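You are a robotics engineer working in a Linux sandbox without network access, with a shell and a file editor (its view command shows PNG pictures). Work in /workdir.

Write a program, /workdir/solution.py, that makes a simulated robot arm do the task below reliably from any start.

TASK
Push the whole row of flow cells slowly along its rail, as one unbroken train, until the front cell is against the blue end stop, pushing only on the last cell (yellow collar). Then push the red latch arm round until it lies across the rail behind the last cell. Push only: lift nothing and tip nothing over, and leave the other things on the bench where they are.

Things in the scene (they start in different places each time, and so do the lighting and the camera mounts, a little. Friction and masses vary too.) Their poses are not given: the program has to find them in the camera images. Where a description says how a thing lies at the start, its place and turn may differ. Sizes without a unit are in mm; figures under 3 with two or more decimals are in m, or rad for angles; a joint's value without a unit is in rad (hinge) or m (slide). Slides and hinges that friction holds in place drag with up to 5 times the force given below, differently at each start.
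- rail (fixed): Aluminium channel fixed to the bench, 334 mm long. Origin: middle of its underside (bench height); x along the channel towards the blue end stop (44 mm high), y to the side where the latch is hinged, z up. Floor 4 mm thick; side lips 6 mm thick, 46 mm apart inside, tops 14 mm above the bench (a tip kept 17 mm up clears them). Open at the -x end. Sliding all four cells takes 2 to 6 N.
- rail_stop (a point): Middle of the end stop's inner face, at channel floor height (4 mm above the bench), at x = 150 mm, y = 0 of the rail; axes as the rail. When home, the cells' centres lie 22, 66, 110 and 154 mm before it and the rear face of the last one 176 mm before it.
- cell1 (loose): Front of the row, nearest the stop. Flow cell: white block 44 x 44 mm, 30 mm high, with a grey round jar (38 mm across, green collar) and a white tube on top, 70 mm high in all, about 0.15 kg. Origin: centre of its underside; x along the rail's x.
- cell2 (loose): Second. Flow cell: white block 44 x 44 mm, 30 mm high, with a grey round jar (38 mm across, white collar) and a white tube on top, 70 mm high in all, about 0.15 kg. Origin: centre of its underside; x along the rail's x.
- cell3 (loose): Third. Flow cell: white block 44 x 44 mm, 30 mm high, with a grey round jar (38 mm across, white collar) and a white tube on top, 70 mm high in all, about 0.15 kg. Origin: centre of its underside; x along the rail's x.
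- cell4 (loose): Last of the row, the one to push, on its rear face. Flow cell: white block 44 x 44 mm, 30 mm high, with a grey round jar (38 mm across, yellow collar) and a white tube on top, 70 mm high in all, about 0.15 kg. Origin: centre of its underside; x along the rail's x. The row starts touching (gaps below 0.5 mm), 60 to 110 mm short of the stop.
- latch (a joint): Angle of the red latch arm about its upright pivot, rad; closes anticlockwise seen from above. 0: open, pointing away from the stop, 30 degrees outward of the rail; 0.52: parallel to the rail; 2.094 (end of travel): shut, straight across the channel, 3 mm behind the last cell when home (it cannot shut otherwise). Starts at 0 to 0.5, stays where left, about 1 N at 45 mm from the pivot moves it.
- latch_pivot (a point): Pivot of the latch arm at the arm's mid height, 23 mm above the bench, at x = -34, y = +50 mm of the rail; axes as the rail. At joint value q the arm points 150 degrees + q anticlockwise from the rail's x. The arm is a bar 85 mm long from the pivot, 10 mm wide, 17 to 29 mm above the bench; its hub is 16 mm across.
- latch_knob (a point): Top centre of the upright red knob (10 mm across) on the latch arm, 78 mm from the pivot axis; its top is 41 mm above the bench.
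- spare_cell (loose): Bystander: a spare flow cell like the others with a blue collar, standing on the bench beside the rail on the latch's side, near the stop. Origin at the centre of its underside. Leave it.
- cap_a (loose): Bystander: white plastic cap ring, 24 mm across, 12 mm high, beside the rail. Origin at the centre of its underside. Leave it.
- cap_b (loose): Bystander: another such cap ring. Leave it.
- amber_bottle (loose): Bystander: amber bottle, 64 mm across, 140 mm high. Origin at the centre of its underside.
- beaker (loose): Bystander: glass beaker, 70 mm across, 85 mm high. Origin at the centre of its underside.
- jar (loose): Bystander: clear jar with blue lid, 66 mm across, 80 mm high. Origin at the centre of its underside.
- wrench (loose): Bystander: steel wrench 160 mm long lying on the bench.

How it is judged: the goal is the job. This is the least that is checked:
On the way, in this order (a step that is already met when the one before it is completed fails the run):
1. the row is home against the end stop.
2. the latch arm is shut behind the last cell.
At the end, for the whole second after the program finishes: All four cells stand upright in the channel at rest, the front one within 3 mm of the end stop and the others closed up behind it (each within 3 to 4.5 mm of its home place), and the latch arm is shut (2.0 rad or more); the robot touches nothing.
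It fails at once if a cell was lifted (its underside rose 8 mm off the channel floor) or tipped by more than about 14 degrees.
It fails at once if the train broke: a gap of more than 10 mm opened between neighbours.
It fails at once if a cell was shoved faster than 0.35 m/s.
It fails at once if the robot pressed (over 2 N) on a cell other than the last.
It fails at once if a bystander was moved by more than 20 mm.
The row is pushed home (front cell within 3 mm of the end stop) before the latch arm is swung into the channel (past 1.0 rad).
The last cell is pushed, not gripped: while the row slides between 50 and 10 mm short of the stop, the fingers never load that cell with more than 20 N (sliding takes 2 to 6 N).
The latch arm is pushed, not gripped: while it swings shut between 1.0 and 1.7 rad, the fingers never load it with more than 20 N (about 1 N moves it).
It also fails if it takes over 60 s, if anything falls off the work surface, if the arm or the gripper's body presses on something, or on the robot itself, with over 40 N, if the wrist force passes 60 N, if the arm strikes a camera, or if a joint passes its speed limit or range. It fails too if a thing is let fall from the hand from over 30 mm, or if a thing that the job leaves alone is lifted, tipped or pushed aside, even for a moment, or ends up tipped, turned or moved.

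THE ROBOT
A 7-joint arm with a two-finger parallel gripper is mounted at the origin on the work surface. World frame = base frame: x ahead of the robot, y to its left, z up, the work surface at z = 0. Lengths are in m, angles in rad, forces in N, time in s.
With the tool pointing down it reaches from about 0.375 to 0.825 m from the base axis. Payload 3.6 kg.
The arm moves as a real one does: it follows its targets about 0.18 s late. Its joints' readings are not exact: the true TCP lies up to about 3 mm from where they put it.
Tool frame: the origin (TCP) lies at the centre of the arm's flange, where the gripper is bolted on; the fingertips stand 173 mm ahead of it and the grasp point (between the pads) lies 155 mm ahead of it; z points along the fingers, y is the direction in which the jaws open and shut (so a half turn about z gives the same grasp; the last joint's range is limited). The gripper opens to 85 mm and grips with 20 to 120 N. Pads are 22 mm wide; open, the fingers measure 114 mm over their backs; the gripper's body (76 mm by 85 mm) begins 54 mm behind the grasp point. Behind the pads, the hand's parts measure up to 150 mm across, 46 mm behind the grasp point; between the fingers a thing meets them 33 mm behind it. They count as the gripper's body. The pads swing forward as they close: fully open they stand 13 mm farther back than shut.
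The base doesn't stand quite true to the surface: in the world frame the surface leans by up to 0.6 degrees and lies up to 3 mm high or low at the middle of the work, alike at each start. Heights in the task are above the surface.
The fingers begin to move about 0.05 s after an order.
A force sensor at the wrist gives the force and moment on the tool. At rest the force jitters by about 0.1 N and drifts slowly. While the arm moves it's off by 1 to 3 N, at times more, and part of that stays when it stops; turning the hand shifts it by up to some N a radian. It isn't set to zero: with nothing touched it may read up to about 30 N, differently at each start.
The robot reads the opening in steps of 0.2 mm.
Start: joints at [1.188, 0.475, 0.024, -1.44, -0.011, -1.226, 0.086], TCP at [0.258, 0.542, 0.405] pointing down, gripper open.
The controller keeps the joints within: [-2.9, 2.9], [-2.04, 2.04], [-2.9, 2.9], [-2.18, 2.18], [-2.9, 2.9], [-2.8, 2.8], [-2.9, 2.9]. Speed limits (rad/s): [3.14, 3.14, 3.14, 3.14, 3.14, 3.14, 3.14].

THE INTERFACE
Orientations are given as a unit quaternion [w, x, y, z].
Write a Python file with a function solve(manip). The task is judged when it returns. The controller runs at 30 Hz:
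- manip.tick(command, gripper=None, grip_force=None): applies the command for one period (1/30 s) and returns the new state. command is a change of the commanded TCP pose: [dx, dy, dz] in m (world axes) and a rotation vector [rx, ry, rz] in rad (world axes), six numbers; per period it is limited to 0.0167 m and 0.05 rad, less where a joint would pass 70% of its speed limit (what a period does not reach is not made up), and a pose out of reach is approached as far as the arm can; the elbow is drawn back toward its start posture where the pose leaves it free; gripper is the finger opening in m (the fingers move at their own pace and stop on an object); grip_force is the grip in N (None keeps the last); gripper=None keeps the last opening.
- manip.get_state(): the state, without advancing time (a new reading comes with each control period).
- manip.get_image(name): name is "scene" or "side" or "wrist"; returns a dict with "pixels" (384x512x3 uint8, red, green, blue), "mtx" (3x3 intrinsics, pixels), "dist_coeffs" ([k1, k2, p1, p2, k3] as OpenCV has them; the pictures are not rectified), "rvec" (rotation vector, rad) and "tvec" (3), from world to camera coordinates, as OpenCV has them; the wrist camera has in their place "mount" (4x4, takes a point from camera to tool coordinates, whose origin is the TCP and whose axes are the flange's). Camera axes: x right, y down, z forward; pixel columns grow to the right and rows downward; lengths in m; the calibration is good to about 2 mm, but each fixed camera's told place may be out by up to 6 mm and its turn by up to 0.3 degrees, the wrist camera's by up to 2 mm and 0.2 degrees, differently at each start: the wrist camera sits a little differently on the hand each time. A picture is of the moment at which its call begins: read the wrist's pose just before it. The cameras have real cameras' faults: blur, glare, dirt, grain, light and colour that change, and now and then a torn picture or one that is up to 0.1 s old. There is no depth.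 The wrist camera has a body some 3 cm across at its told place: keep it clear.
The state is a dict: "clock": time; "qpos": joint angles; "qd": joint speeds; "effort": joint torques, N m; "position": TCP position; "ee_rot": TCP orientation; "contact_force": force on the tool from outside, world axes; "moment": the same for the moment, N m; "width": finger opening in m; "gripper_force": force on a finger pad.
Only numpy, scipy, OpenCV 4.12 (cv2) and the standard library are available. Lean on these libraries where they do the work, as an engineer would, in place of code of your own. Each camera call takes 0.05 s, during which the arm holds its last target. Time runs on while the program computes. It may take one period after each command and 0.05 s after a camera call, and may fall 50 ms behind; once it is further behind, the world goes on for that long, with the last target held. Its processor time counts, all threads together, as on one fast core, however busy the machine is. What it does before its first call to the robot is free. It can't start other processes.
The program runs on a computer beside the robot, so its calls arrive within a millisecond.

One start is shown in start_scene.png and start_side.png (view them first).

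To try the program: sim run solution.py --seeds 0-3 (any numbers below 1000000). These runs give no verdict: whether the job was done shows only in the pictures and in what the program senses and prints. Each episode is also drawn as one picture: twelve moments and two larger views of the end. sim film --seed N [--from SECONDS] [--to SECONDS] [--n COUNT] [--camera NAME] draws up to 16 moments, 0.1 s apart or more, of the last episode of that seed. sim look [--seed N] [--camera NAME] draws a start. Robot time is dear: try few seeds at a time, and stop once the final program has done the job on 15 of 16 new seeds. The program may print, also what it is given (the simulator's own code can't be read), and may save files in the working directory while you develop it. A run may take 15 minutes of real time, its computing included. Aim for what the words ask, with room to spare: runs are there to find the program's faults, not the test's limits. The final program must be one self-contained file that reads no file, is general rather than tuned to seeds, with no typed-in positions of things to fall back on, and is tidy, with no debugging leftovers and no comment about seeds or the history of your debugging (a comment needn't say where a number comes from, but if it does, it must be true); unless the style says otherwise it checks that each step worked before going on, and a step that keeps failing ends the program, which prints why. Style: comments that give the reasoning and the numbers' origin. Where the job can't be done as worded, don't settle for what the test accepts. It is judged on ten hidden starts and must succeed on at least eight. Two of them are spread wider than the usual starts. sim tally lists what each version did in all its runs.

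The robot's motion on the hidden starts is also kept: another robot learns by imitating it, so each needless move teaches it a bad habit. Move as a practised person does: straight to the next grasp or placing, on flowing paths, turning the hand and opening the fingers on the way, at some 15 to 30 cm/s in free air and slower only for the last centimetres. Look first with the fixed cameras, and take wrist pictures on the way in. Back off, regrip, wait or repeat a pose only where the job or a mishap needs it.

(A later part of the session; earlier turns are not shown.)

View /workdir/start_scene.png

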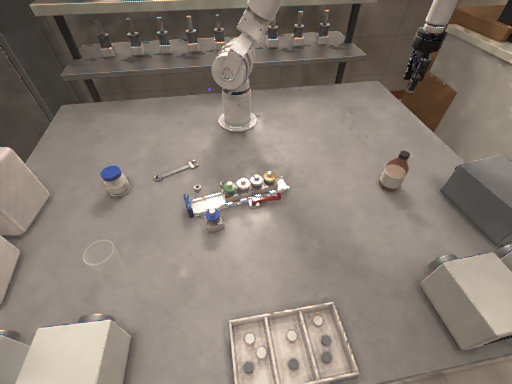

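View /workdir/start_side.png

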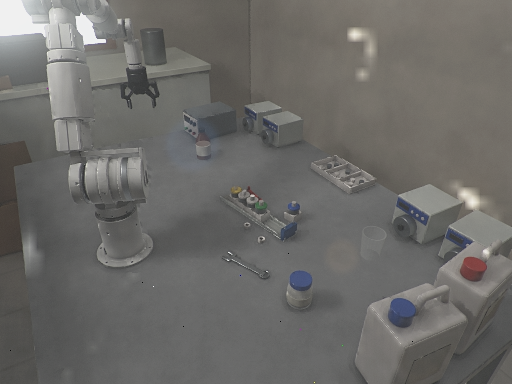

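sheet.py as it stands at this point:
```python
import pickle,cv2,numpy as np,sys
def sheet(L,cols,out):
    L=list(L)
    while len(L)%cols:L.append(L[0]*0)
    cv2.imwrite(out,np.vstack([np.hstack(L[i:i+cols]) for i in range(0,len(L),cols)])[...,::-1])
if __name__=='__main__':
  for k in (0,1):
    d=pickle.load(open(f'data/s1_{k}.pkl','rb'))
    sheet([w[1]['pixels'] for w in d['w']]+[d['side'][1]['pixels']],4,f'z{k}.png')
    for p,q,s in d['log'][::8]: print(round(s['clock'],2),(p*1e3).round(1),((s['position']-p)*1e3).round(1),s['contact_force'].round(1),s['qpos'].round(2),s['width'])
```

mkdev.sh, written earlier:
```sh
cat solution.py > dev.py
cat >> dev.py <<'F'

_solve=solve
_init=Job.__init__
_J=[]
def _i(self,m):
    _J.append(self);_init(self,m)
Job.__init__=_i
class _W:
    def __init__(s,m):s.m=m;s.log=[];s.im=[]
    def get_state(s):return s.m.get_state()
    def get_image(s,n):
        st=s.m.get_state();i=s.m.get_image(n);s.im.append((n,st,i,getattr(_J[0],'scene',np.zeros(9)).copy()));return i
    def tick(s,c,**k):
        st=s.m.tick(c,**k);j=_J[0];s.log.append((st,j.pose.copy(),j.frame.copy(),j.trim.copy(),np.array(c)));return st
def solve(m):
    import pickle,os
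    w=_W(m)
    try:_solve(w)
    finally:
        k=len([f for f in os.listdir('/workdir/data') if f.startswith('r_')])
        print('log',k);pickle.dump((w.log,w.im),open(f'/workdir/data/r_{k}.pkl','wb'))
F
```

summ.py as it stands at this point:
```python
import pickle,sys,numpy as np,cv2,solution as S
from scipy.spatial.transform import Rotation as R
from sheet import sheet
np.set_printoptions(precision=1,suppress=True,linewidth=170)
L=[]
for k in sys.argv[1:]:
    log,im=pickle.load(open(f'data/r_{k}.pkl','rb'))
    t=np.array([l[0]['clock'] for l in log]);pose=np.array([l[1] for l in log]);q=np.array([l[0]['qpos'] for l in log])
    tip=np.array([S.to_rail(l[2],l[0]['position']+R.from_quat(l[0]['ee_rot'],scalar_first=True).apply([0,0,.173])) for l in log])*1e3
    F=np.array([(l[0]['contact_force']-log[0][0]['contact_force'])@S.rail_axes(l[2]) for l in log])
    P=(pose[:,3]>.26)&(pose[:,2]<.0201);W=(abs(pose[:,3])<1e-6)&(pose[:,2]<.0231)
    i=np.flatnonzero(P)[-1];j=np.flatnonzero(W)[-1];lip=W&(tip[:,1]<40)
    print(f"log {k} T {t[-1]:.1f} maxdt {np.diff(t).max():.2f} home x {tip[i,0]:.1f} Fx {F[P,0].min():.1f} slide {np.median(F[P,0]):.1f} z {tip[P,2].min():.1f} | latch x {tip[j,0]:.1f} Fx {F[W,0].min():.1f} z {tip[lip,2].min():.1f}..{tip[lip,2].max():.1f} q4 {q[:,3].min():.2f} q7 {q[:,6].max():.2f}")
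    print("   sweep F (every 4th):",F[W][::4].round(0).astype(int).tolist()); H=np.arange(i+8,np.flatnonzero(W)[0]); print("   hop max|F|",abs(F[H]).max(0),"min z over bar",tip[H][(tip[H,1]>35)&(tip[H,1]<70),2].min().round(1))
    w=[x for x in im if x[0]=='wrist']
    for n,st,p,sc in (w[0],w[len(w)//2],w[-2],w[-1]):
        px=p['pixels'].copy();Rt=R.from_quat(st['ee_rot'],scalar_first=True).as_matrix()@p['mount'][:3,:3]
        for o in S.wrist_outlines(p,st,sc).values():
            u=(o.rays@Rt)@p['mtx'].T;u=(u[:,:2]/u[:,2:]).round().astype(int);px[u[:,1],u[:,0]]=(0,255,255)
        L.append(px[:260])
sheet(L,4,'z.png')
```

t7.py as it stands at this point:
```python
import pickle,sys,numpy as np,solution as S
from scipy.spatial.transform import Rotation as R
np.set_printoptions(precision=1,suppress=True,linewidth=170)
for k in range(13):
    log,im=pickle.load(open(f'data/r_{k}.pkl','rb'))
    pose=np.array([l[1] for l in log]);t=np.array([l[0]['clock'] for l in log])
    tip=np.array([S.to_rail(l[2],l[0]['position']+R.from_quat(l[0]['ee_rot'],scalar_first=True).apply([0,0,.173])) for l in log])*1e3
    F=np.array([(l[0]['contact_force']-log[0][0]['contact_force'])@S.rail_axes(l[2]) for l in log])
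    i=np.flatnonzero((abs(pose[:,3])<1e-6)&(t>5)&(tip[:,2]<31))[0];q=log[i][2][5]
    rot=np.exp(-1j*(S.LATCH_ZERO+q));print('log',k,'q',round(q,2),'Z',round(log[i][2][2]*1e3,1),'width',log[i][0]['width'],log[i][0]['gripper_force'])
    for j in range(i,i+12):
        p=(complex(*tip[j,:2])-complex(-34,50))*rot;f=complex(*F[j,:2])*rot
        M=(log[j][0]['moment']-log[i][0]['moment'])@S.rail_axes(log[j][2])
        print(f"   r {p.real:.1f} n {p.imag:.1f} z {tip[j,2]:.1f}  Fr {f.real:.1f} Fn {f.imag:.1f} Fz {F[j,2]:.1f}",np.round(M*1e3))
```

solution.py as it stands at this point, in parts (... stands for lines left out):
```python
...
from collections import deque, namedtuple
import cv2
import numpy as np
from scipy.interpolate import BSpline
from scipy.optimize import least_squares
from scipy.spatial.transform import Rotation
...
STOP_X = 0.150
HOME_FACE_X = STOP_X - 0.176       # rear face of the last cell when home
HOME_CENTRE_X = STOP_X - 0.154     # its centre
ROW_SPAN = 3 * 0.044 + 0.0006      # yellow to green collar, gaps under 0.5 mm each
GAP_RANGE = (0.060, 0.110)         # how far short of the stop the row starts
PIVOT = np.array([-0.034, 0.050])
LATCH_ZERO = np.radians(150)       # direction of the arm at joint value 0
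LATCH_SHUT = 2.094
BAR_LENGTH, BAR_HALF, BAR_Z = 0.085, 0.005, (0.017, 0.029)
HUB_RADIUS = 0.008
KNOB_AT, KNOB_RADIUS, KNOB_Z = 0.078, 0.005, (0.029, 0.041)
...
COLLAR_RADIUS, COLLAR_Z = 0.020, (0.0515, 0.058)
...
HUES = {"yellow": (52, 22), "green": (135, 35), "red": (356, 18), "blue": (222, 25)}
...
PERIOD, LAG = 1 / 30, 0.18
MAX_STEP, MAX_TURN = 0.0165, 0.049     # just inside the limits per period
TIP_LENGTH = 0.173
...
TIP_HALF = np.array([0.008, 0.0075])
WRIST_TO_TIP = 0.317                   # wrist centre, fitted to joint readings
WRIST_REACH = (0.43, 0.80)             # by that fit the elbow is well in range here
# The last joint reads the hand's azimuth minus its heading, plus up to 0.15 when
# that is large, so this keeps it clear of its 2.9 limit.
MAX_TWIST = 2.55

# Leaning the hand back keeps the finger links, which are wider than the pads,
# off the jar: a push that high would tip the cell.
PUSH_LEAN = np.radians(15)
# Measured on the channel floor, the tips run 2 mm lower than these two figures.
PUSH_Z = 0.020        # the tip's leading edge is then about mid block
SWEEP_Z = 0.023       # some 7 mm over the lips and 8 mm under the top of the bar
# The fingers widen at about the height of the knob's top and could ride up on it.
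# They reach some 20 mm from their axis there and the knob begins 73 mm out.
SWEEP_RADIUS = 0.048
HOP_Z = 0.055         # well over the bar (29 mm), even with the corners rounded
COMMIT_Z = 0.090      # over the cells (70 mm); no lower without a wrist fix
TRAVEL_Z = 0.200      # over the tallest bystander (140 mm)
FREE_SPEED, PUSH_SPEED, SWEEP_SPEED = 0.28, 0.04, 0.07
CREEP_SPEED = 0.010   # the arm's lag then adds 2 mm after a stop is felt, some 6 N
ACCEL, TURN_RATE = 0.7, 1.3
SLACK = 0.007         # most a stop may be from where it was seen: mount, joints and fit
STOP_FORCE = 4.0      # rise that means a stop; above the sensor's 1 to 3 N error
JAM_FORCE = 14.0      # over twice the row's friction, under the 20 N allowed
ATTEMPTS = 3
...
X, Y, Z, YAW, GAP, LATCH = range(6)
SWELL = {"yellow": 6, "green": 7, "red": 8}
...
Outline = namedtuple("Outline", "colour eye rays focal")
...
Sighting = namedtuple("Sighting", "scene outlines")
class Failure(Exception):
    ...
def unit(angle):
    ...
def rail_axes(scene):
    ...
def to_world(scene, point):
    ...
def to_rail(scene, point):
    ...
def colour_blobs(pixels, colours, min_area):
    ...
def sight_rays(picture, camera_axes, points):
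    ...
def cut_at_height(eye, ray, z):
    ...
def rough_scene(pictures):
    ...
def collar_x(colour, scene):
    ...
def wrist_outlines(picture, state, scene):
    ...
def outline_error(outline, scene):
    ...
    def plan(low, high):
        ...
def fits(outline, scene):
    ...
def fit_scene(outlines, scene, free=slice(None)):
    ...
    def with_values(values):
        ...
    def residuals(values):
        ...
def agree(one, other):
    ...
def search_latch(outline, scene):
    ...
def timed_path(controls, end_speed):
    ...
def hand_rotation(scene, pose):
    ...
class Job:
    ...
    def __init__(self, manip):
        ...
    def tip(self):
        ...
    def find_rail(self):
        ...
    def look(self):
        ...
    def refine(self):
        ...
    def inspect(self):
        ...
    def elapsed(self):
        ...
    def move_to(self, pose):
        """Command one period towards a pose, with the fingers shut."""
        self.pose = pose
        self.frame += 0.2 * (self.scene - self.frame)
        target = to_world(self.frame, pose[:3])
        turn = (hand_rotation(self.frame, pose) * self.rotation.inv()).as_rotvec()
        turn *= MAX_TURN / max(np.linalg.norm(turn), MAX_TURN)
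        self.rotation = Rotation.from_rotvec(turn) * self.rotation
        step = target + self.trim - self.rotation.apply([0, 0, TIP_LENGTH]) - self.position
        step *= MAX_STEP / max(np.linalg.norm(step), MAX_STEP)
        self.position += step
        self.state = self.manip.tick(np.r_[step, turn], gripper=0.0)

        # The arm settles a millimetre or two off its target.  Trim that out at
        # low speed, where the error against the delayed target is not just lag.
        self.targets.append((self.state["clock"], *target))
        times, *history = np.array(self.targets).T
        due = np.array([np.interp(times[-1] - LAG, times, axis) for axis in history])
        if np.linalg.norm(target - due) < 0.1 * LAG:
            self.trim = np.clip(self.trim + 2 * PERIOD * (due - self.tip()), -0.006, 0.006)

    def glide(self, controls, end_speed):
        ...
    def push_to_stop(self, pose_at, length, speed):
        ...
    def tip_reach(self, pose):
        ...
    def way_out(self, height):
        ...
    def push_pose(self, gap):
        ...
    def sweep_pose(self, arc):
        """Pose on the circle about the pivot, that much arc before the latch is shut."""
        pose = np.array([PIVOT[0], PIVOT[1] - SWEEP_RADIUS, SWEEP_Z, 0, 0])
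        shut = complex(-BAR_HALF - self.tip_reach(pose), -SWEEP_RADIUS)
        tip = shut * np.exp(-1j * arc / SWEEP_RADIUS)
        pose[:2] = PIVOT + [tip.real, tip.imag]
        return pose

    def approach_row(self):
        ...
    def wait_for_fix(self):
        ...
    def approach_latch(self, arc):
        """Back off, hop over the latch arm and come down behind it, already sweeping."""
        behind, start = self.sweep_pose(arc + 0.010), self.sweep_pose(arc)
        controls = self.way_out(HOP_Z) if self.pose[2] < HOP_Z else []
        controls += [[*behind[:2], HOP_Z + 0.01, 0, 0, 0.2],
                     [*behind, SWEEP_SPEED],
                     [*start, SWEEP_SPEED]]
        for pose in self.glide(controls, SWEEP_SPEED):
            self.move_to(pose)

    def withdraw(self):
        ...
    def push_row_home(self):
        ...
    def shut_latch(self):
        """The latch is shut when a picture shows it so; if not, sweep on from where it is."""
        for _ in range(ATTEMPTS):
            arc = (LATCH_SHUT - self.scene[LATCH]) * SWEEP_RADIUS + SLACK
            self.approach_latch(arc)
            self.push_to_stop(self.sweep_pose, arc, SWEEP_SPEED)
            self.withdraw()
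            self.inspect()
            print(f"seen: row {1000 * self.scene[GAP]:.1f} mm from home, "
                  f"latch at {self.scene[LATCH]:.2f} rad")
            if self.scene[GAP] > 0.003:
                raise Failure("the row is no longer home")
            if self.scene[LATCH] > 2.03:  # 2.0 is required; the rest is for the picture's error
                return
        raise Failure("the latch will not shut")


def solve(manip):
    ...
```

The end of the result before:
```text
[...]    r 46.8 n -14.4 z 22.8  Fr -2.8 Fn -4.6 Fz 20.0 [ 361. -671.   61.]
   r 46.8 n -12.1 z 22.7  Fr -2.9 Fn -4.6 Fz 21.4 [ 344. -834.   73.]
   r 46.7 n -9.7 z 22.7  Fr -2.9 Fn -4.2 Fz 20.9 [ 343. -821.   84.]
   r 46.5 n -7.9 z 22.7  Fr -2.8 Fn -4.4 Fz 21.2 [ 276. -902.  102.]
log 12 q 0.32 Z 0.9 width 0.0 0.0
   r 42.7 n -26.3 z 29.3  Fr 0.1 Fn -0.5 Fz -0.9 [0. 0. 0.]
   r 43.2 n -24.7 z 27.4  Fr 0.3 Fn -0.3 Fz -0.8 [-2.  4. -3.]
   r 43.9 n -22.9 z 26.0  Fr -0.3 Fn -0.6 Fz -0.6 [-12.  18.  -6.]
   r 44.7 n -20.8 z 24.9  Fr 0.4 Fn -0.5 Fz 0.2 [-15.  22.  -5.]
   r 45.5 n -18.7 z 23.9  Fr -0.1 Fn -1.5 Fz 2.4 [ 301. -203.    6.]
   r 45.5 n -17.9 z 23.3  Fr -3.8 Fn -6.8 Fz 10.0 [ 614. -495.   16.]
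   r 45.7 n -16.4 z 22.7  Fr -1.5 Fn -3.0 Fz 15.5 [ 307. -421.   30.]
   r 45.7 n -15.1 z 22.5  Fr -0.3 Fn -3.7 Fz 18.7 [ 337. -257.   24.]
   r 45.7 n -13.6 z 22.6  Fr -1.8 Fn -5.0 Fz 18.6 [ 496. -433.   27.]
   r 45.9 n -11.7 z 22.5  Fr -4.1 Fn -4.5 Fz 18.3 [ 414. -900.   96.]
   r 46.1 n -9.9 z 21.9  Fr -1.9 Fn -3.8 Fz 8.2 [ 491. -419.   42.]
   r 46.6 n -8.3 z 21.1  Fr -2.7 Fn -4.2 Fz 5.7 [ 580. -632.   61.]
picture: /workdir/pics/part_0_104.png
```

```bash
cd /workdir; python3 - <<'E'
s=open('solution.py').read()
def rep(a,b):
    global s
    assert s.count(a)==1,a
    s=s.replace(a,b)
a=s.index('# Measured on the channel floor');b=s.index('HOP_Z = ')
s=s[:a]+'''# Measured on the channel floor, the tips run 2 mm lower than these three figures.
PUSH_Z = 0.020        # the tip's leading edge is then about mid block
SWEEP_Z = 0.023       # some 7 mm over the lips and 8 mm under the top of the bar
# The fingers' backs slope out just above the tip, and that slope wedges on the
# bar's top edge if the hand sinks in contact.  So the hand meets the bar level
# and low, with the slope below that edge, and from there on only rises.
LANDING_Z = 0.018
FINGER_FLARE = 0.007  # how much sooner the backs touch than the tips, from contacts
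SWEEP_RADIUS = 0.055  # good leverage, with the fingers still clear of the knob
'''+s[b:]
rep('''        pose[:2] = PIVOT + [tip.real, tip.imag]
''','''        pose[:2] = PIVOT + [tip.real, tip.imag]
        # Be up by y = 45 mm: the near lip begins at 29, and the tip is 15 across.
        pose[2] = np.interp(pose[1], [0.045, 0.068], [SWEEP_Z, LANDING_Z])
''')
rep("* SWEEP_RADIUS + SLACK\n","* SWEEP_RADIUS + FINGER_FLARE + SLACK\n")
rep("if np.linalg.norm(target - due) < 0.1 * LAG:","if np.linalg.norm(target - due) < 0.05 * LAG:")
rep("Back off, hop over the latch arm and come down behind it, already sweeping.","Back off, hop over the latch arm and level out behind it, already sweeping.")
open('solution.py','w').write(s)
E
sh mkdev.sh; sim run dev.py --seeds 104,106,102,5; sed -i 's/(tip\[:,1\]<40)/(tip[:,1]<38)/' summ.py; python3 summ.py 13 14 15 16; sed -i 's/range(13)/range(13,17)/; s/range(i,i+12)/range(i,i+32,2)/' t7.py; python3 t7.py
```

```text
seed 104: ran (13.52 s)
  peaks (forces smoothed over 0.04 s; joint_speed as a share of its limit): {'wrist_N': 10.96, 'joint_speed': 0.29}
  printed:
    seen: row -0.8 mm from home, latch at 2.11 rad
    done: the row is home and the latch is shut
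    log 16
seed 106: ran (12.05 s)
  peaks (forces smoothed over 0.04 s; joint_speed as a share of its limit): {'wrist_N': 11.14, 'joint_speed': 0.24}
  printed:
    seen: row -0.5 mm from home, latch at 2.09 rad
    done: the row is home and the latch is shut
    log 13
seed 102: ran (12.38 s)
  peaks (forces smoothed over 0.04 s; joint_speed as a share of its limit): {'wrist_N': 12.18, 'joint_speed': 0.3}
  printed:
    seen: row -0.6 mm from home, latch at 2.10 rad
    done: the row is home and the latch is shut
    log 15
seed 5: ran (12.85 s)
  peaks (forces smoothed over 0.04 s; joint_speed as a share of its limit): {'wrist_N': 11.45, 'joint_speed': 0.31}
  printed:
    seen: row 0.3 mm from home, latch at 2.09 rad
    done: the row is home and the latch is shut
    log 14
seed 5 drawn, picture: /workdir/pics/film_33_5.png
seed 102 drawn, picture: /workdir/pics/film_33_102.png
seed 104 drawn, picture: /workdir/pics/film_33_104.png
seed 106 drawn, picture: /workdir/pics/film_33_106.png
4 run
log 13 T 10.7 maxdt 0.08 home x -34.3 Fx -6.8 slide -0.9 z 18.6 | latch x -48.5 Fx -9.7 z 21.5..22.9 q4 -1.69 q7 1.80
   sweep F (every 4th): [[0, 0, 0], [1, 1, 0], [1, 1, 1], [5, 4, 1], [4, 4, 0], [4, 5, -1], [2, 5, 0], [2, 6, 0], [2, 5, 0], [1, 6, 3], [2, 7, 1], [-1, 5, 0], [-2, 4, 0], [-2, 4, -1], [-3, 3, -1], [-2, 3, -1], [-7, 3, -2], [-10, 4, -3], [-3, 3, -2]]
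   hop max|F| [2.3 1.1 1.3] min z over bar 60.2
log 14 T 11.5 maxdt 0.08 home x -35.6 Fx -8.0 slide -1.7 z 19.5 | latch x -49.4 Fx -11.8 z 22.6..23.1 q4 -1.86 q7 2.32
   sweep F (every 4th): [[0, 1, -1], [0, 1, -1], [0, 1, -1], [1, 4, 1], [2, 5, -2], [1, 4, 0], [1, 4, 0], [1, 5, 2], [1, 6, 1], [0, 5, 0], [-1, 4, 0], [-1, 4, 0], [-2, 3, 0], [-2, 3, 0], [-2, 3, 0], [-2, 3, -1], [-8, 0, -1], [-12, -1, -2]]
   hop max|F| [1.9 2.  1. ] min z over bar 57.4
log 15 T 11.0 maxdt 0.08 home x -34.8 Fx -8.7 slide -1.9 z 19.5 | latch x -48.6 Fx -12.4 z 22.6..22.9 q4 -1.90 q7 2.27
   sweep F (every 4th): [[0, 0, 0], [0, 0, -1], [0, 1, 0], [1, 2, 3], [3, 3, 0], [2, 4, -2], [1, 4, -1], [1, 4, 0], [1, 4, 1], [1, 4, 1], [-1, 4, 0], [-1, 4, 0], [-2, 4, 0], [-2, 3, 1], [-2, 3, -1], [-3, 2, 0], [-2, 3, 0], [-1, 1, 0], [-11, -4, -1], [-11, -4, -1]]
   hop max|F| [2.5 2.7 1.2] min z over bar 57.2
log 16 T 12.2 maxdt 0.08 home x -32.9 Fx -7.7 slide -1.9 z 19.3 | latch x -46.8 Fx -11.4 z 22.8..23.3 q4 -1.78 q7 2.26
   sweep F (every 4th): [[1, 0, 0], [-1, 0, 0], [0, 0, 0], [2, 1, 3], [3, 3, 2], [4, 3, -1], [2, 4, -1], [1, 4, 0], [1, 4, -1], [0, 3, 3], [3, 7, 1], [1, 6, 1], [0, 5, 1], [-1, 4, 1], [-2, 4, 1], [-2, 4, 0], [-2, 2, 0], [-3, 2, 0], [-2, 2, 0], [-2, 1, 1], [-9, -2, -1], [-11, -2, -1]]
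   hop max|F| [2.2 1.7 1.6] min z over bar 57.0
log 13 q 0.24 Z 3.4 width 0.0 0.0
   r 44.9 n -34.6 z 30.0  Fr 0.3 Fn -1.1 Fz 0.7 [0. 0. 0.]
   r 45.5 n -32.5 z 24.9  Fr -1.3 Fn -0.5 Fz 0.0 [-31. -61. -10.]
   r 46.9 n -29.2 z 21.5  Fr -0.8 Fn -0.7 Fz 1.1 [-32. -47. -17.]
   r 48.8 n -24.7 z 17.8  Fr -0.5 Fn -1.0 Fz 0.2 [-31. -30.  -3.]
   r 50.2 n -20.4 z 15.6  Fr -2.0 Fn -4.4 Fz 1.9 [ 485. -484.   31.]
   r 50.8 n -17.0 z 16.0  Fr -4.3 Fn -4.9 Fz 0.2 [ 536. -873.   53.]
   r 52.1 n -12.3 z 16.1  Fr -3.1 Fn -4.3 Fz -0.3 [ 583. -753.   40.]
   r 53.3 n -7.7 z 16.3  Fr -3.2 Fn -4.8 Fz -0.8 [ 641. -689.   42.]
   r 53.9 n -3.0 z 16.8  Fr -2.5 Fn -5.9 Fz -1.2 [ 829. -640.   75.]
   r 54.3 n 1.6 z 17.5  Fr -1.3 Fn -6.5 Fz -1.6 [ 888. -527.   57.]
   r 54.4 n 6.3 z 18.5  Fr -0.8 Fn -5.7 Fz -0.5 [ 863. -358.   52.]
   r 54.1 n 11.1 z 19.6  Fr -0.3 Fn -5.5 Fz -0.3 [ 867. -306.   40.]
   r 53.5 n 15.9 z 20.4  Fr -0.9 Fn -5.4 Fz 0.7 [ 856. -299.   60.]
   r 52.4 n 20.5 z 21.0  Fr -0.6 Fn -5.5 Fz 0.6 [ 876. -256.   38.]
   r 50.6 n 24.8 z 21.3  Fr 0.1 Fn -5.6 Fz 0.9 [ 888. -220.   31.]
   r 48.3 n 28.9 z 21.5  Fr -0.2 Fn -5.5 Fz 0.5 [ 887. -188.   37.]
log 14 q 0.47 Z 1.6 width 0.0 0.0
   r 45.3 n -34.4 z 29.5  Fr 0.5 Fn -1.0 Fz -1.1 [0. 0. 0.]
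   r 45.7 n -32.2 z 24.3  Fr -0.1 Fn -1.3 Fz -0.6 [ -4. -39. -10.]
   r 47.2 n -29.0 z 21.2  Fr -0.2 Fn -0.8 Fz -0.6 [-25. -33. -13.]
   r 49.2 n -25.0 z 19.1  Fr 0.4 Fn -0.9 Fz 0.3 [ 12. -28. -18.]
   r 50.9 n -20.2 z 16.8  Fr -1.2 Fn -4.1 Fz 1.2 [ 434. -270.    3.]
   r 51.6 n -16.5 z 16.3  Fr -3.6 Fn -7.1 Fz -0.1 [ 752. -526.   58.]
   r 52.5 n -11.6 z 16.7  Fr -2.0 Fn -4.9 Fz -1.8 [ 662. -436.   61.]
   r 53.7 n -6.6 z 17.9  Fr -1.6 Fn -5.0 Fz -2.0 [ 655. -319.   33.]
   r 54.7 n -1.8 z 19.5  Fr -0.7 Fn -4.2 Fz -0.3 [ 594. -166.   28.]
   r 55.1 n 3.0 z 20.9  Fr -0.7 Fn -4.0 Fz -0.7 [ 588. -123.   37.]
   r 54.7 n 7.8 z 21.8  Fr -0.6 Fn -4.4 Fz -0.5 [ 642. -111.   16.]
   r 53.8 n 12.5 z 22.4  Fr 0.2 Fn -3.9 Fz 2.4 [334. -71.  18.]
   r 52.6 n 16.7 z 23.0  Fr -1.0 Fn -5.2 Fz 1.6 [ 750. -238.   49.]
   r 50.2 n 20.7 z 23.1  Fr -1.8 Fn -6.5 Fz 0.8 [1036. -398.   94.]
   r 48.0 n 25.0 z 23.1  Fr -0.5 Fn -6.1 Fz 1.0 [ 893. -166.   51.]
   r 46.2 n 29.5 z 23.0  Fr 0.5 Fn -5.3 Fz -0.2 [779. -22.  52.]
log 15 q 0.32 Z 0.8 width 0.0 0.0
   r 45.6 n -34.2 z 28.6  Fr 0.3 Fn -0.3 Fz -1.0 [0. 0. 0.]
   r 46.1 n -32.0 z 23.7  Fr 0.2 Fn -0.3 Fz -0.9 [ 10. -36.   3.]
   r 47.6 n -28.9 z 20.9  Fr 0.3 Fn -0.6 Fz -0.0 [  7. -22.   1.]
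   r 49.4 n -25.1 z 19.1  Fr 0.5 Fn -0.6 Fz 0.0 [ 17. -21.   1.]
   r 50.7 n -20.6 z 17.1  Fr -0.6 Fn -2.6 Fz 2.8 [ 380. -317.   20.]
   r 51.4 n -17.2 z 16.1  Fr -1.3 Fn -3.8 Fz 1.8 [ 478. -430.   39.]
   r 52.2 n -11.9 z 15.8  Fr -2.7 Fn -3.5 Fz -0.4 [ 500. -608.   38.]
   r 53.3 n -6.8 z 16.2  Fr -2.4 Fn -4.8 Fz -1.6 [ 697. -579.   89.]
   r 54.3 n -1.8 z 17.3  Fr -1.2 Fn -4.7 Fz -2.0 [ 723. -419.   71.]
   r 54.8 n 3.1 z 18.7  Fr -0.3 Fn -4.3 Fz -1.5 [ 719. -293.   58.]
   r 54.8 n 8.0 z 20.2  Fr 0.3 Fn -4.3 Fz -0.5 [ 658. -172.   43.]
   r 54.2 n 12.6 z 21.4  Fr 0.1 Fn -4.0 Fz -0.7 [ 686. -148.   39.]
   r 52.8 n 17.2 z 22.1  Fr 0.1 Fn -3.9 Fz -0.2 [ 693. -161.   49.]
   r 51.0 n 21.5 z 22.5  Fr -0.0 Fn -4.0 Fz -0.5 [ 726. -164.   40.]
   r 48.9 n 25.7 z 22.7  Fr 0.1 Fn -4.2 Fz 0.8 [ 740. -149.   46.]
   r 46.5 n 29.8 z 22.8  Fr 0.9 Fn -4.3 Fz 0.7 [ 743. -112.   48.]
log 16 q 0.07 Z 2.2 width 0.0 0.0
   r 46.1 n -34.5 z 28.7  Fr 0.6 Fn 0.0 Fz 0.2 [0. 0. 0.]
   r 46.7 n -32.5 z 23.9  Fr -0.5 Fn -0.5 Fz -0.2 [ -2. -30.   2.]
   r 48.1 n -29.4 z 21.1  Fr -0.3 Fn -0.2 Fz 0.3 [-14. -23.   2.]
   r 49.9 n -25.6 z 19.6  Fr -0.3 Fn -0.0 Fz 0.6 [-15.  -9.  12.]
   r 51.2 n -21.6 z 18.1  Fr -1.7 Fn -2.1 Fz 2.9 [ 332. -395.   36.]
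   r 51.7 n -18.5 z 16.8  Fr -0.9 Fn -4.1 Fz 3.2 [ 522. -416.   28.]
   r 52.5 n -13.1 z 15.6  Fr -2.0 Fn -3.7 Fz 2.1 [ 417. -621.   46.]
   r 53.1 n -7.6 z 15.3  Fr -2.5 Fn -3.8 Fz 0.9 [ 441. -699.   59.]
   r 53.9 n -2.3 z 15.5  Fr -2.0 Fn -4.8 Fz -0.6 [ 498. -620.   50.]
   r 54.3 n 2.8 z 16.1  Fr -1.5 Fn -4.2 Fz -0.9 [ 561. -508.   52.]
   r 54.3 n 7.5 z 17.1  Fr -0.3 Fn -4.7 Fz -1.3 [ 712. -424.   77.]
   r 53.7 n 12.2 z 18.4  Fr 0.5 Fn -4.5 Fz -1.4 [ 723. -344.   57.]
   r 52.9 n 16.9 z 19.8  Fr 1.1 Fn -4.0 Fz -0.2 [ 705. -220.   53.]
   r 51.4 n 21.4 z 21.1  Fr 0.9 Fn -3.8 Fz -0.4 [ 718. -165.   40.]
   r 49.4 n 25.7 z 22.0  Fr 0.9 Fn -4.0 Fz -0.6 [ 723. -158.   57.]
   r 46.9 n 29.7 z 22.6  Fr 0.9 Fn -3.9 Fz 0.3 [ 743. -150.   48.]
```

```bash
cd /workdir; sed -i 's/^FINGER_FLARE = 0.007/FINGER_FLARE = 0.010/' solution.py; sed -n 1,92p solution.py; awk 'length>100' solution.py; sim run solution.py --seeds 200-207
```

```text
"""Push the row of flow cells home along its rail, then push the latch arm shut.

1. The fixed cameras find the rail to about a centimetre from its coloured parts.
2. The hand flies to the rear of the row, shutting its fingers and turning so
   that the wrist camera leads: a trailing camera would have the row hidden by
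   the fingers.  Pictures taken on the way in refine the rail's pose.
3. The fingertips push the last cell until the wrist feels the end stop.
4. They hop over the latch arm and sweep it round until its stop is felt.
5. The hand withdraws and a last picture confirms the latch and the row.

Lengths are in m, angles in rad.  Paths are laid out in the rail's frame.
"""
from collections import deque, namedtuple

import cv2
import numpy as np
from scipy.interpolate import BSpline
from scipy.optimize import least_squares
from scipy.spatial.transform import Rotation

cv2.setNumThreads(1)  # all threads' time counts, so more of them gain nothing

# The rail and its parts, from the task description.
STOP_X = 0.150
HOME_FACE_X = STOP_X - 0.176       # rear face of the last cell when home
HOME_CENTRE_X = STOP_X - 0.154     # its centre
ROW_SPAN = 3 * 0.044 + 0.0006      # yellow to green collar, gaps under 0.5 mm each
GAP_RANGE = (0.060, 0.110)         # how far short of the stop the row starts
PIVOT = np.array([-0.034, 0.050])
LATCH_ZERO = np.radians(150)       # direction of the arm at joint value 0
LATCH_SHUT = 2.094
BAR_LENGTH, BAR_HALF, BAR_Z = 0.085, 0.005, (0.017, 0.029)
HUB_RADIUS = 0.008
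KNOB_AT, KNOB_RADIUS, KNOB_Z = 0.078, 0.005, (0.029, 0.041)
# Not in the description: measured by fitting wrist pictures.
COLLAR_RADIUS, COLLAR_Z = 0.020, (0.0515, 0.058)
# Hue and tolerance in degrees, read from white-balanced pictures.
HUES = {"yellow": (52, 22), "green": (135, 35), "red": (356, 18), "blue": (222, 25)}

# The robot, from the description unless noted.
PERIOD, LAG = 1 / 30, 0.18
MAX_STEP, MAX_TURN = 0.0165, 0.049     # just inside the limits per period
TIP_LENGTH = 0.173
# Half size of the shut fingertips as the wrist camera sees them.  The pads are
# 22 mm wide, but both the pictures and the contacts put their edge 8 mm ahead.
TIP_HALF = np.array([0.008, 0.0075])
WRIST_TO_TIP = 0.317                   # wrist centre, fitted to joint readings
WRIST_REACH = (0.43, 0.80)             # by that fit the elbow is well in range here
# The last joint reads the hand's azimuth minus its heading, plus up to 0.15 when
# that is large, so this keeps it clear of its 2.9 limit.
MAX_TWIST = 2.55

# Leaning the hand back keeps the finger links, which are wider than the pads,
# off the jar: a push that high would tip the cell.
PUSH_LEAN = np.radians(15)
# Measured on the channel floor, the tips run 2 mm lower than these three figures.
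PUSH_Z = 0.020        # the tip's leading edge is then about mid block
SWEEP_Z = 0.023       # some 7 mm over the lips and 8 mm under the top of the bar
# The fingers' backs slope out just above the tip, and that slope wedges on the
# bar's top edge if the hand sinks in contact.  So the hand meets the bar level
# and low, with the slope below that edge, and from there on only rises.
LANDING_Z = 0.018
FINGER_FLARE = 0.010  # how much sooner the backs touch than the tips, from contacts
SWEEP_RADIUS = 0.055  # good leverage, with the fingers still clear of the knob
HOP_Z = 0.055         # well over the bar (29 mm), even with the corners rounded
COMMIT_Z = 0.090      # over the cells (70 mm); no lower without a wrist fix
TRAVEL_Z = 0.200      # over the tallest bystander (140 mm)

FREE_SPEED, PUSH_SPEED, SWEEP_SPEED = 0.28, 0.04, 0.07
CREEP_SPEED = 0.010   # the arm's lag then adds 2 mm after a stop is felt, some 6 N
ACCEL, TURN_RATE = 0.7, 1.3
SLACK = 0.007         # most a stop may be from where it was seen: mount, joints and fit
STOP_FORCE = 4.0      # rise that means a stop; above the sensor's 1 to 3 N error
JAM_FORCE = 14.0      # over twice the row's friction, under the 20 N allowed
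ATTEMPTS = 3

# Entries of the scene estimate: the rail's pose, the row's distance from home,
# the latch angle, and how many pixels each colour's outline is swollen by blur.
X, Y, Z, YAW, GAP, LATCH = range(6)
SWELL = {"yellow": 6, "green": 7, "red": 8}

# Sight rays round a coloured part: camera centre, world directions, focal length.
Outline = namedtuple("Outline", "colour eye rays focal")
# One wrist picture: the scene estimate it gives alone, and its outlines.
Sighting = namedtuple("Sighting", "scene outlines")


class Failure(Exception):
    """A step that cannot be completed."""


def unit(angle):
seed 200: ran (12.52 s)
  peaks (forces smoothed over 0.04 s; joint_speed as a share of its limit): {'wrist_N': 11.92, 'joint_speed': 0.3}
  printed:
    seen: row -0.5 mm from home, latch at 2.09 rad
    done: the row is home and the latch is shut
seed 201: ran (12.38 s)
  peaks (forces smoothed over 0.04 s; joint_speed as a share of its limit): {'wrist_N': 9.71, 'joint_speed': 0.29}
  printed:
    seen: row -0.2 mm from home, latch at 2.09 rad
    done: the row is home and the latch is shut
seed 202: ran (12.98 s)
  peaks (forces smoothed over 0.04 s; joint_speed as a share of its limit): {'wrist_N': 9.05, 'joint_speed': 0.29}
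  printed:
    seen: row -0.8 mm from home, latch at 2.10 rad
    done: the row is home and the latch is shut
seed 203: ran (12.95 s)
  peaks (forces smoothed over 0.04 s; joint_speed as a share of its limit): {'wrist_N': 11.22, 'joint_speed': 0.28}
  printed:
    seen: row -0.4 mm from home, latch at 2.10 rad
    done: the row is home and the latch is shut
seed 204: ran (13.28 s)
  peaks (forces smoothed over 0.04 s; joint_speed as a share of its limit): {'wrist_N': 11.29, 'joint_speed': 0.29}
  printed:
    seen: row -0.5 mm from home, latch at 2.09 rad
    done: the row is home and the latch is shut
seed 205: ran (12.98 s)
  peaks (forces smoothed over 0.04 s; joint_speed as a share of its limit): {'wrist_N': 11.28, 'joint_speed': 0.31}
  printed:
    seen: row -0.5 mm from home, latch at 2.09 rad
    done: the row is home and the latch is shut
seed 206: ran (12.02 s)
  peaks (forces smoothed over 0.04 s; joint_speed as a share of its limit): {'wrist_N': 9.03, 'joint_speed': 0.27}
  printed:
    seen: row -0.4 mm from home, latch at 2.09 rad
    done: the row is home and the latch is shut
seed 207: ran (11.88 s)
  peaks (forces smoothed over 0.04 s; joint_speed as a share of its limit): {'wrist_N': 10.18, 'joint_speed': 0.29}
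  printed:
    seen: row -0.6 mm from home, latch at 2.09 rad
    done: the row is home and the latch is shut
seed 200 drawn, picture: /workdir/pics/film_41_200.png
seed 201 drawn, picture: /workdir/pics/film_41_201.png
seed 202 drawn, picture: /workdir/pics/film_41_202.png
seed 203 drawn, picture: /workdir/pics/film_41_203.png
seed 204 drawn, picture: /workdir/pics/film_41_204.png
seed 205 drawn, picture: /workdir/pics/film_41_205.png
seed 206 drawn, picture: /workdir/pics/film_41_206.png
seed 207 drawn, picture: /workdir/pics/film_41_207.png
8 run
```

```bash
cd /workdir; sim run solution.py --seeds 208-215 | grep -v -e drawn -e printed; python3 - <<'E'
import glob,cv2,numpy as np
from sheet import sheet
L=[]
for s in range(200,216):
    a=cv2.imread(sorted(glob.glob(f'pics/film_*_{s}.png'))[-1])[675:,:,::-1]
    L.append(cv2.resize(np.hstack([a[:330,120:420],a[130:380,820:1070].repeat(2,0).repeat(2,1)[60:390,70:430]]),None,fx=.76,fy=.76,interpolation=cv2.INTER_AREA))
sheet(L,4,'z.png')
E
sim film --seed 213 --from 2.5 --to 11 --n 16 --camera wrist
```

View /workdir/z.png

```text
seed 208: ran (11.82 s)
  peaks (forces smoothed over 0.04 s; joint_speed as a share of its limit): {'wrist_N': 8.86, 'joint_speed': 0.25}
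    seen: row -0.5 mm from home, latch at 2.09 rad
    done: the row is home and the latch is shut
seed 209: ran (13.85 s)
  peaks (forces smoothed over 0.04 s; joint_speed as a share of its limit): {'wrist_N': 11.01, 'joint_speed': 0.31}
    seen: row 0.3 mm from home, latch at 2.08 rad
    done: the row is home and the latch is shut
seed 210: ran (13.28 s)
  peaks (forces smoothed over 0.04 s; joint_speed as a share of its limit): {'wrist_N': 8.24, 'joint_speed': 0.3}
    seen: row -0.5 mm from home, latch at 2.09 rad
    done: the row is home and the latch is shut
seed 211: ran (12.58 s)
  peaks (forces smoothed over 0.04 s; joint_speed as a share of its limit): {'wrist_N': 10.76, 'joint_speed': 0.28}
    seen: row -0.7 mm from home, latch at 2.10 rad
    done: the row is home and the latch is shut
seed 212: ran (13.25 s)
  peaks (forces smoothed over 0.04 s; joint_speed as a share of its limit): {'wrist_N': 8.79, 'joint_speed': 0.25}
    seen: row -0.8 mm from home, latch at 2.09 rad
    done: the row is home and the latch is shut
seed 213: ran (12.92 s)
  peaks (forces smoothed over 0.04 s; joint_speed as a share of its limit): {'wrist_N': 8.97, 'joint_speed': 0.3}
    seen: row 0.0 mm from home, latch at 2.09 rad
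    done: the row is home and the latch is shut
seed 214: ran (12.18 s)
  peaks (forces smoothed over 0.04 s; joint_speed as a share of its limit): {'wrist_N': 7.84, 'joint_speed': 0.28}
    seen: row -0.6 mm from home, latch at 2.09 rad
    done: the row is home and the latch is shut
seed 215: ran (12.68 s)
  peaks (forces smoothed over 0.04 s; joint_speed as a share of its limit): {'wrist_N': 11.19, 'joint_speed': 0.24}
    seen: row -0.8 mm from home, latch at 2.09 rad
    done: the row is home and the latch is shut
8 run
picture: /workdir/pics/part_1_213.png
```

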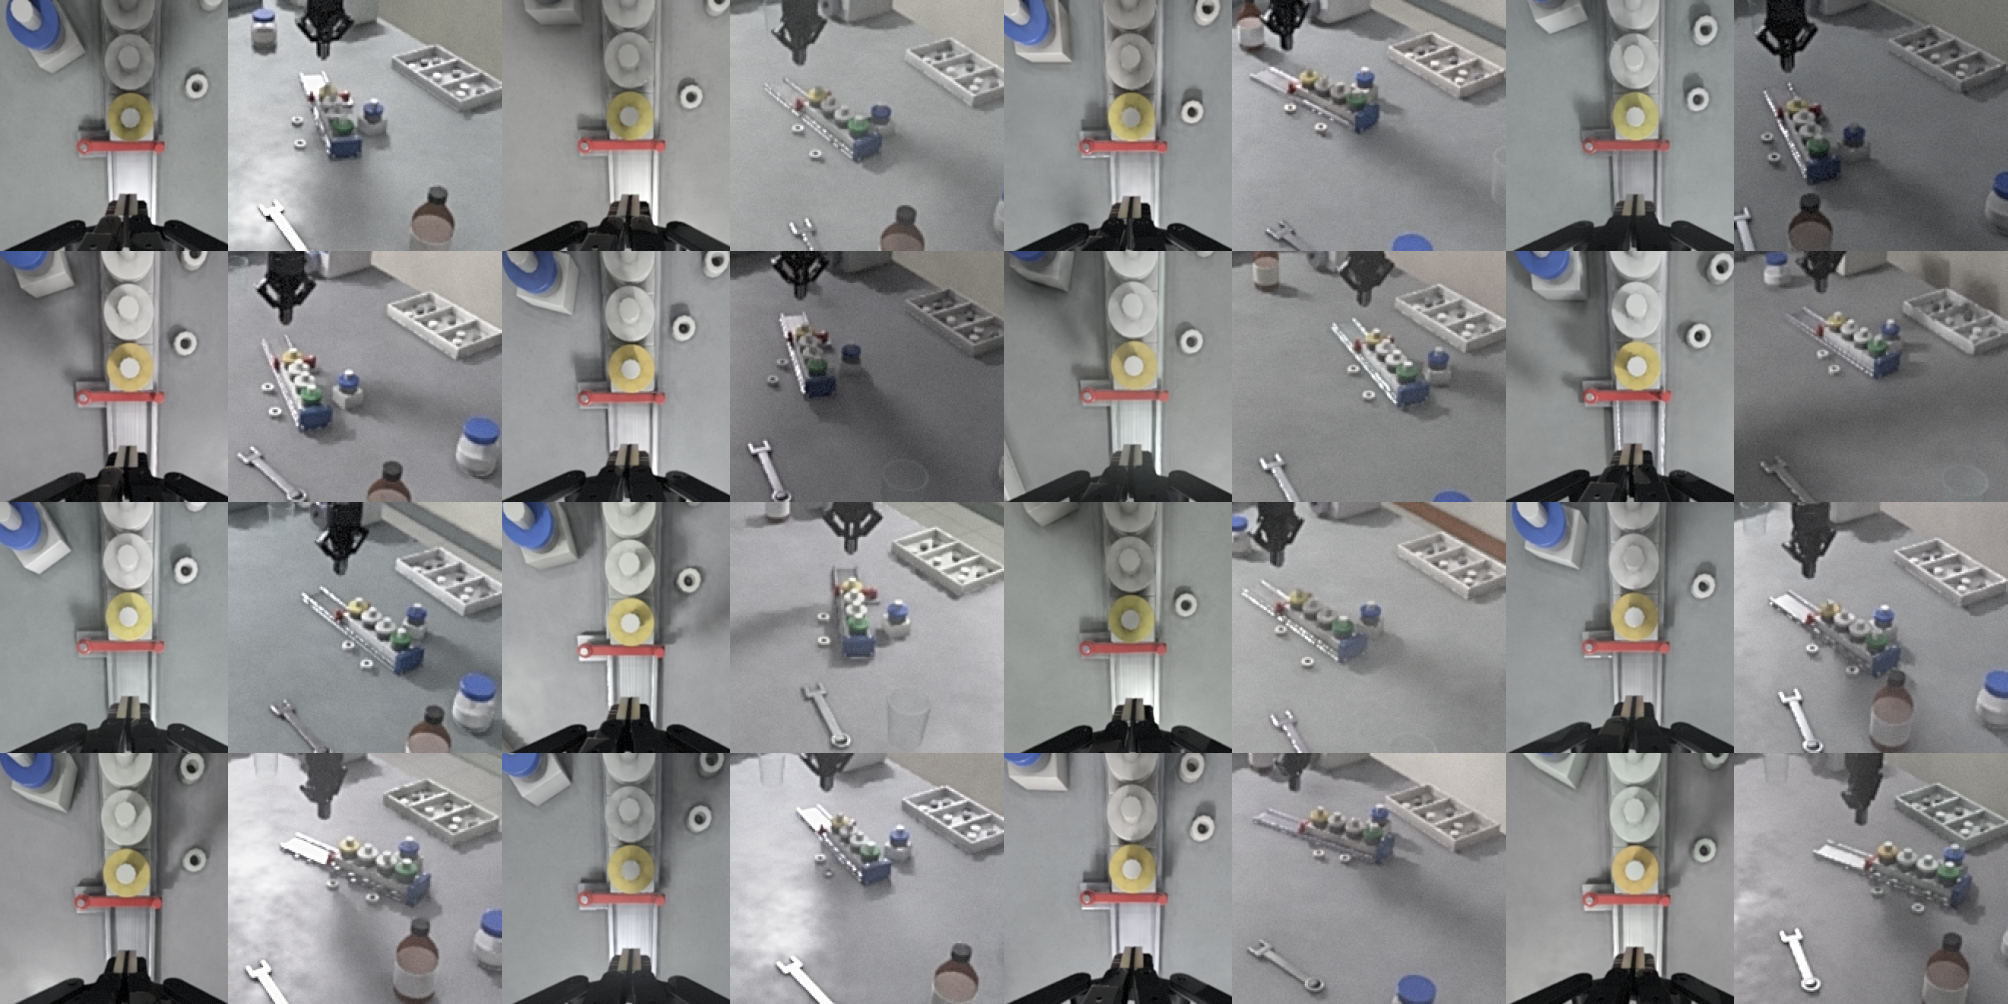

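View /workdir/pics/part_1_213.png

```bash
cd /workdir; sim tally; grep -n -i -e seed -e debug -e 'open(' solution.py
```

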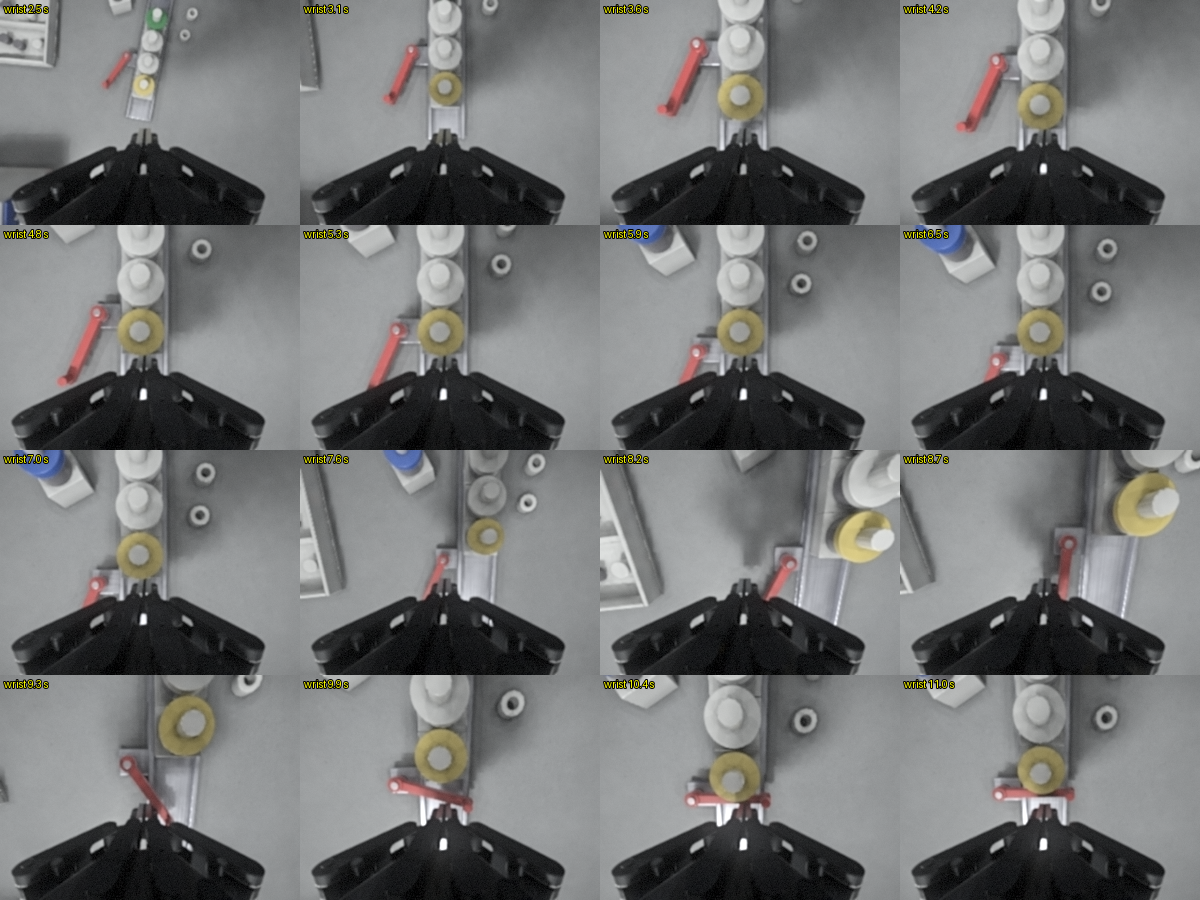

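```text
version 1, probe0.py: 1 runs, on seeds 0; peak wrist force 0 N, highest fall 0 mm, largest shift of a thing to be left alone 0 mm
version 2, probe1.py: 2 runs, on seeds 1,5; peak wrist force 2 N, highest fall 0 mm, largest shift of a thing to be left alone 0 mm
version 3, dev.py: 1 runs, on seeds 0; peak wrist force 10 N, highest fall 0 mm, largest shift of a thing to be left alone 0 mm
version 4, dev.py: 6 runs, on seeds 1-3,23,34-35; peak wrist force 13 N, highest fall 0 mm, largest shift of a thing to be left alone 0 mm
version 5, dev2.py: 3 runs, on seeds 4,6,22; peak wrist force 4 N, highest fall 0 mm, largest shift of a thing to be left alone 0 mm
version 6, dev2.py: 2 runs, on seeds 4-5; peak wrist force 11 N, highest fall 0 mm, largest shift of a thing to be left alone 0 mm
version 7, solution.py: 8 runs, on seeds 100-107; peak wrist force 19 N, highest fall 0 mm, largest shift of a thing to be left alone 0 mm
version 8, dev.py: 2 runs, on seeds 104,106; peak wrist force 19 N, highest fall 0 mm, largest shift of a thing to be left alone 0 mm
version 9, dev.py: 4 runs, on seeds 5,102,104,106; peak wrist force 22 N, highest fall 0 mm, largest shift of a thing to be left alone 0 mm
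version 10, dev.py: 4 runs, on seeds 5,102,104,106; peak wrist force 12 N, highest fall 0 mm, largest shift of a thing to be left alone 0 mm
version 11, solution.py as it stands: 16 runs, on seeds 200-215; peak wrist force 12 N, highest fall 0 mm, largest shift of a thing to be left alone 0 mm
```

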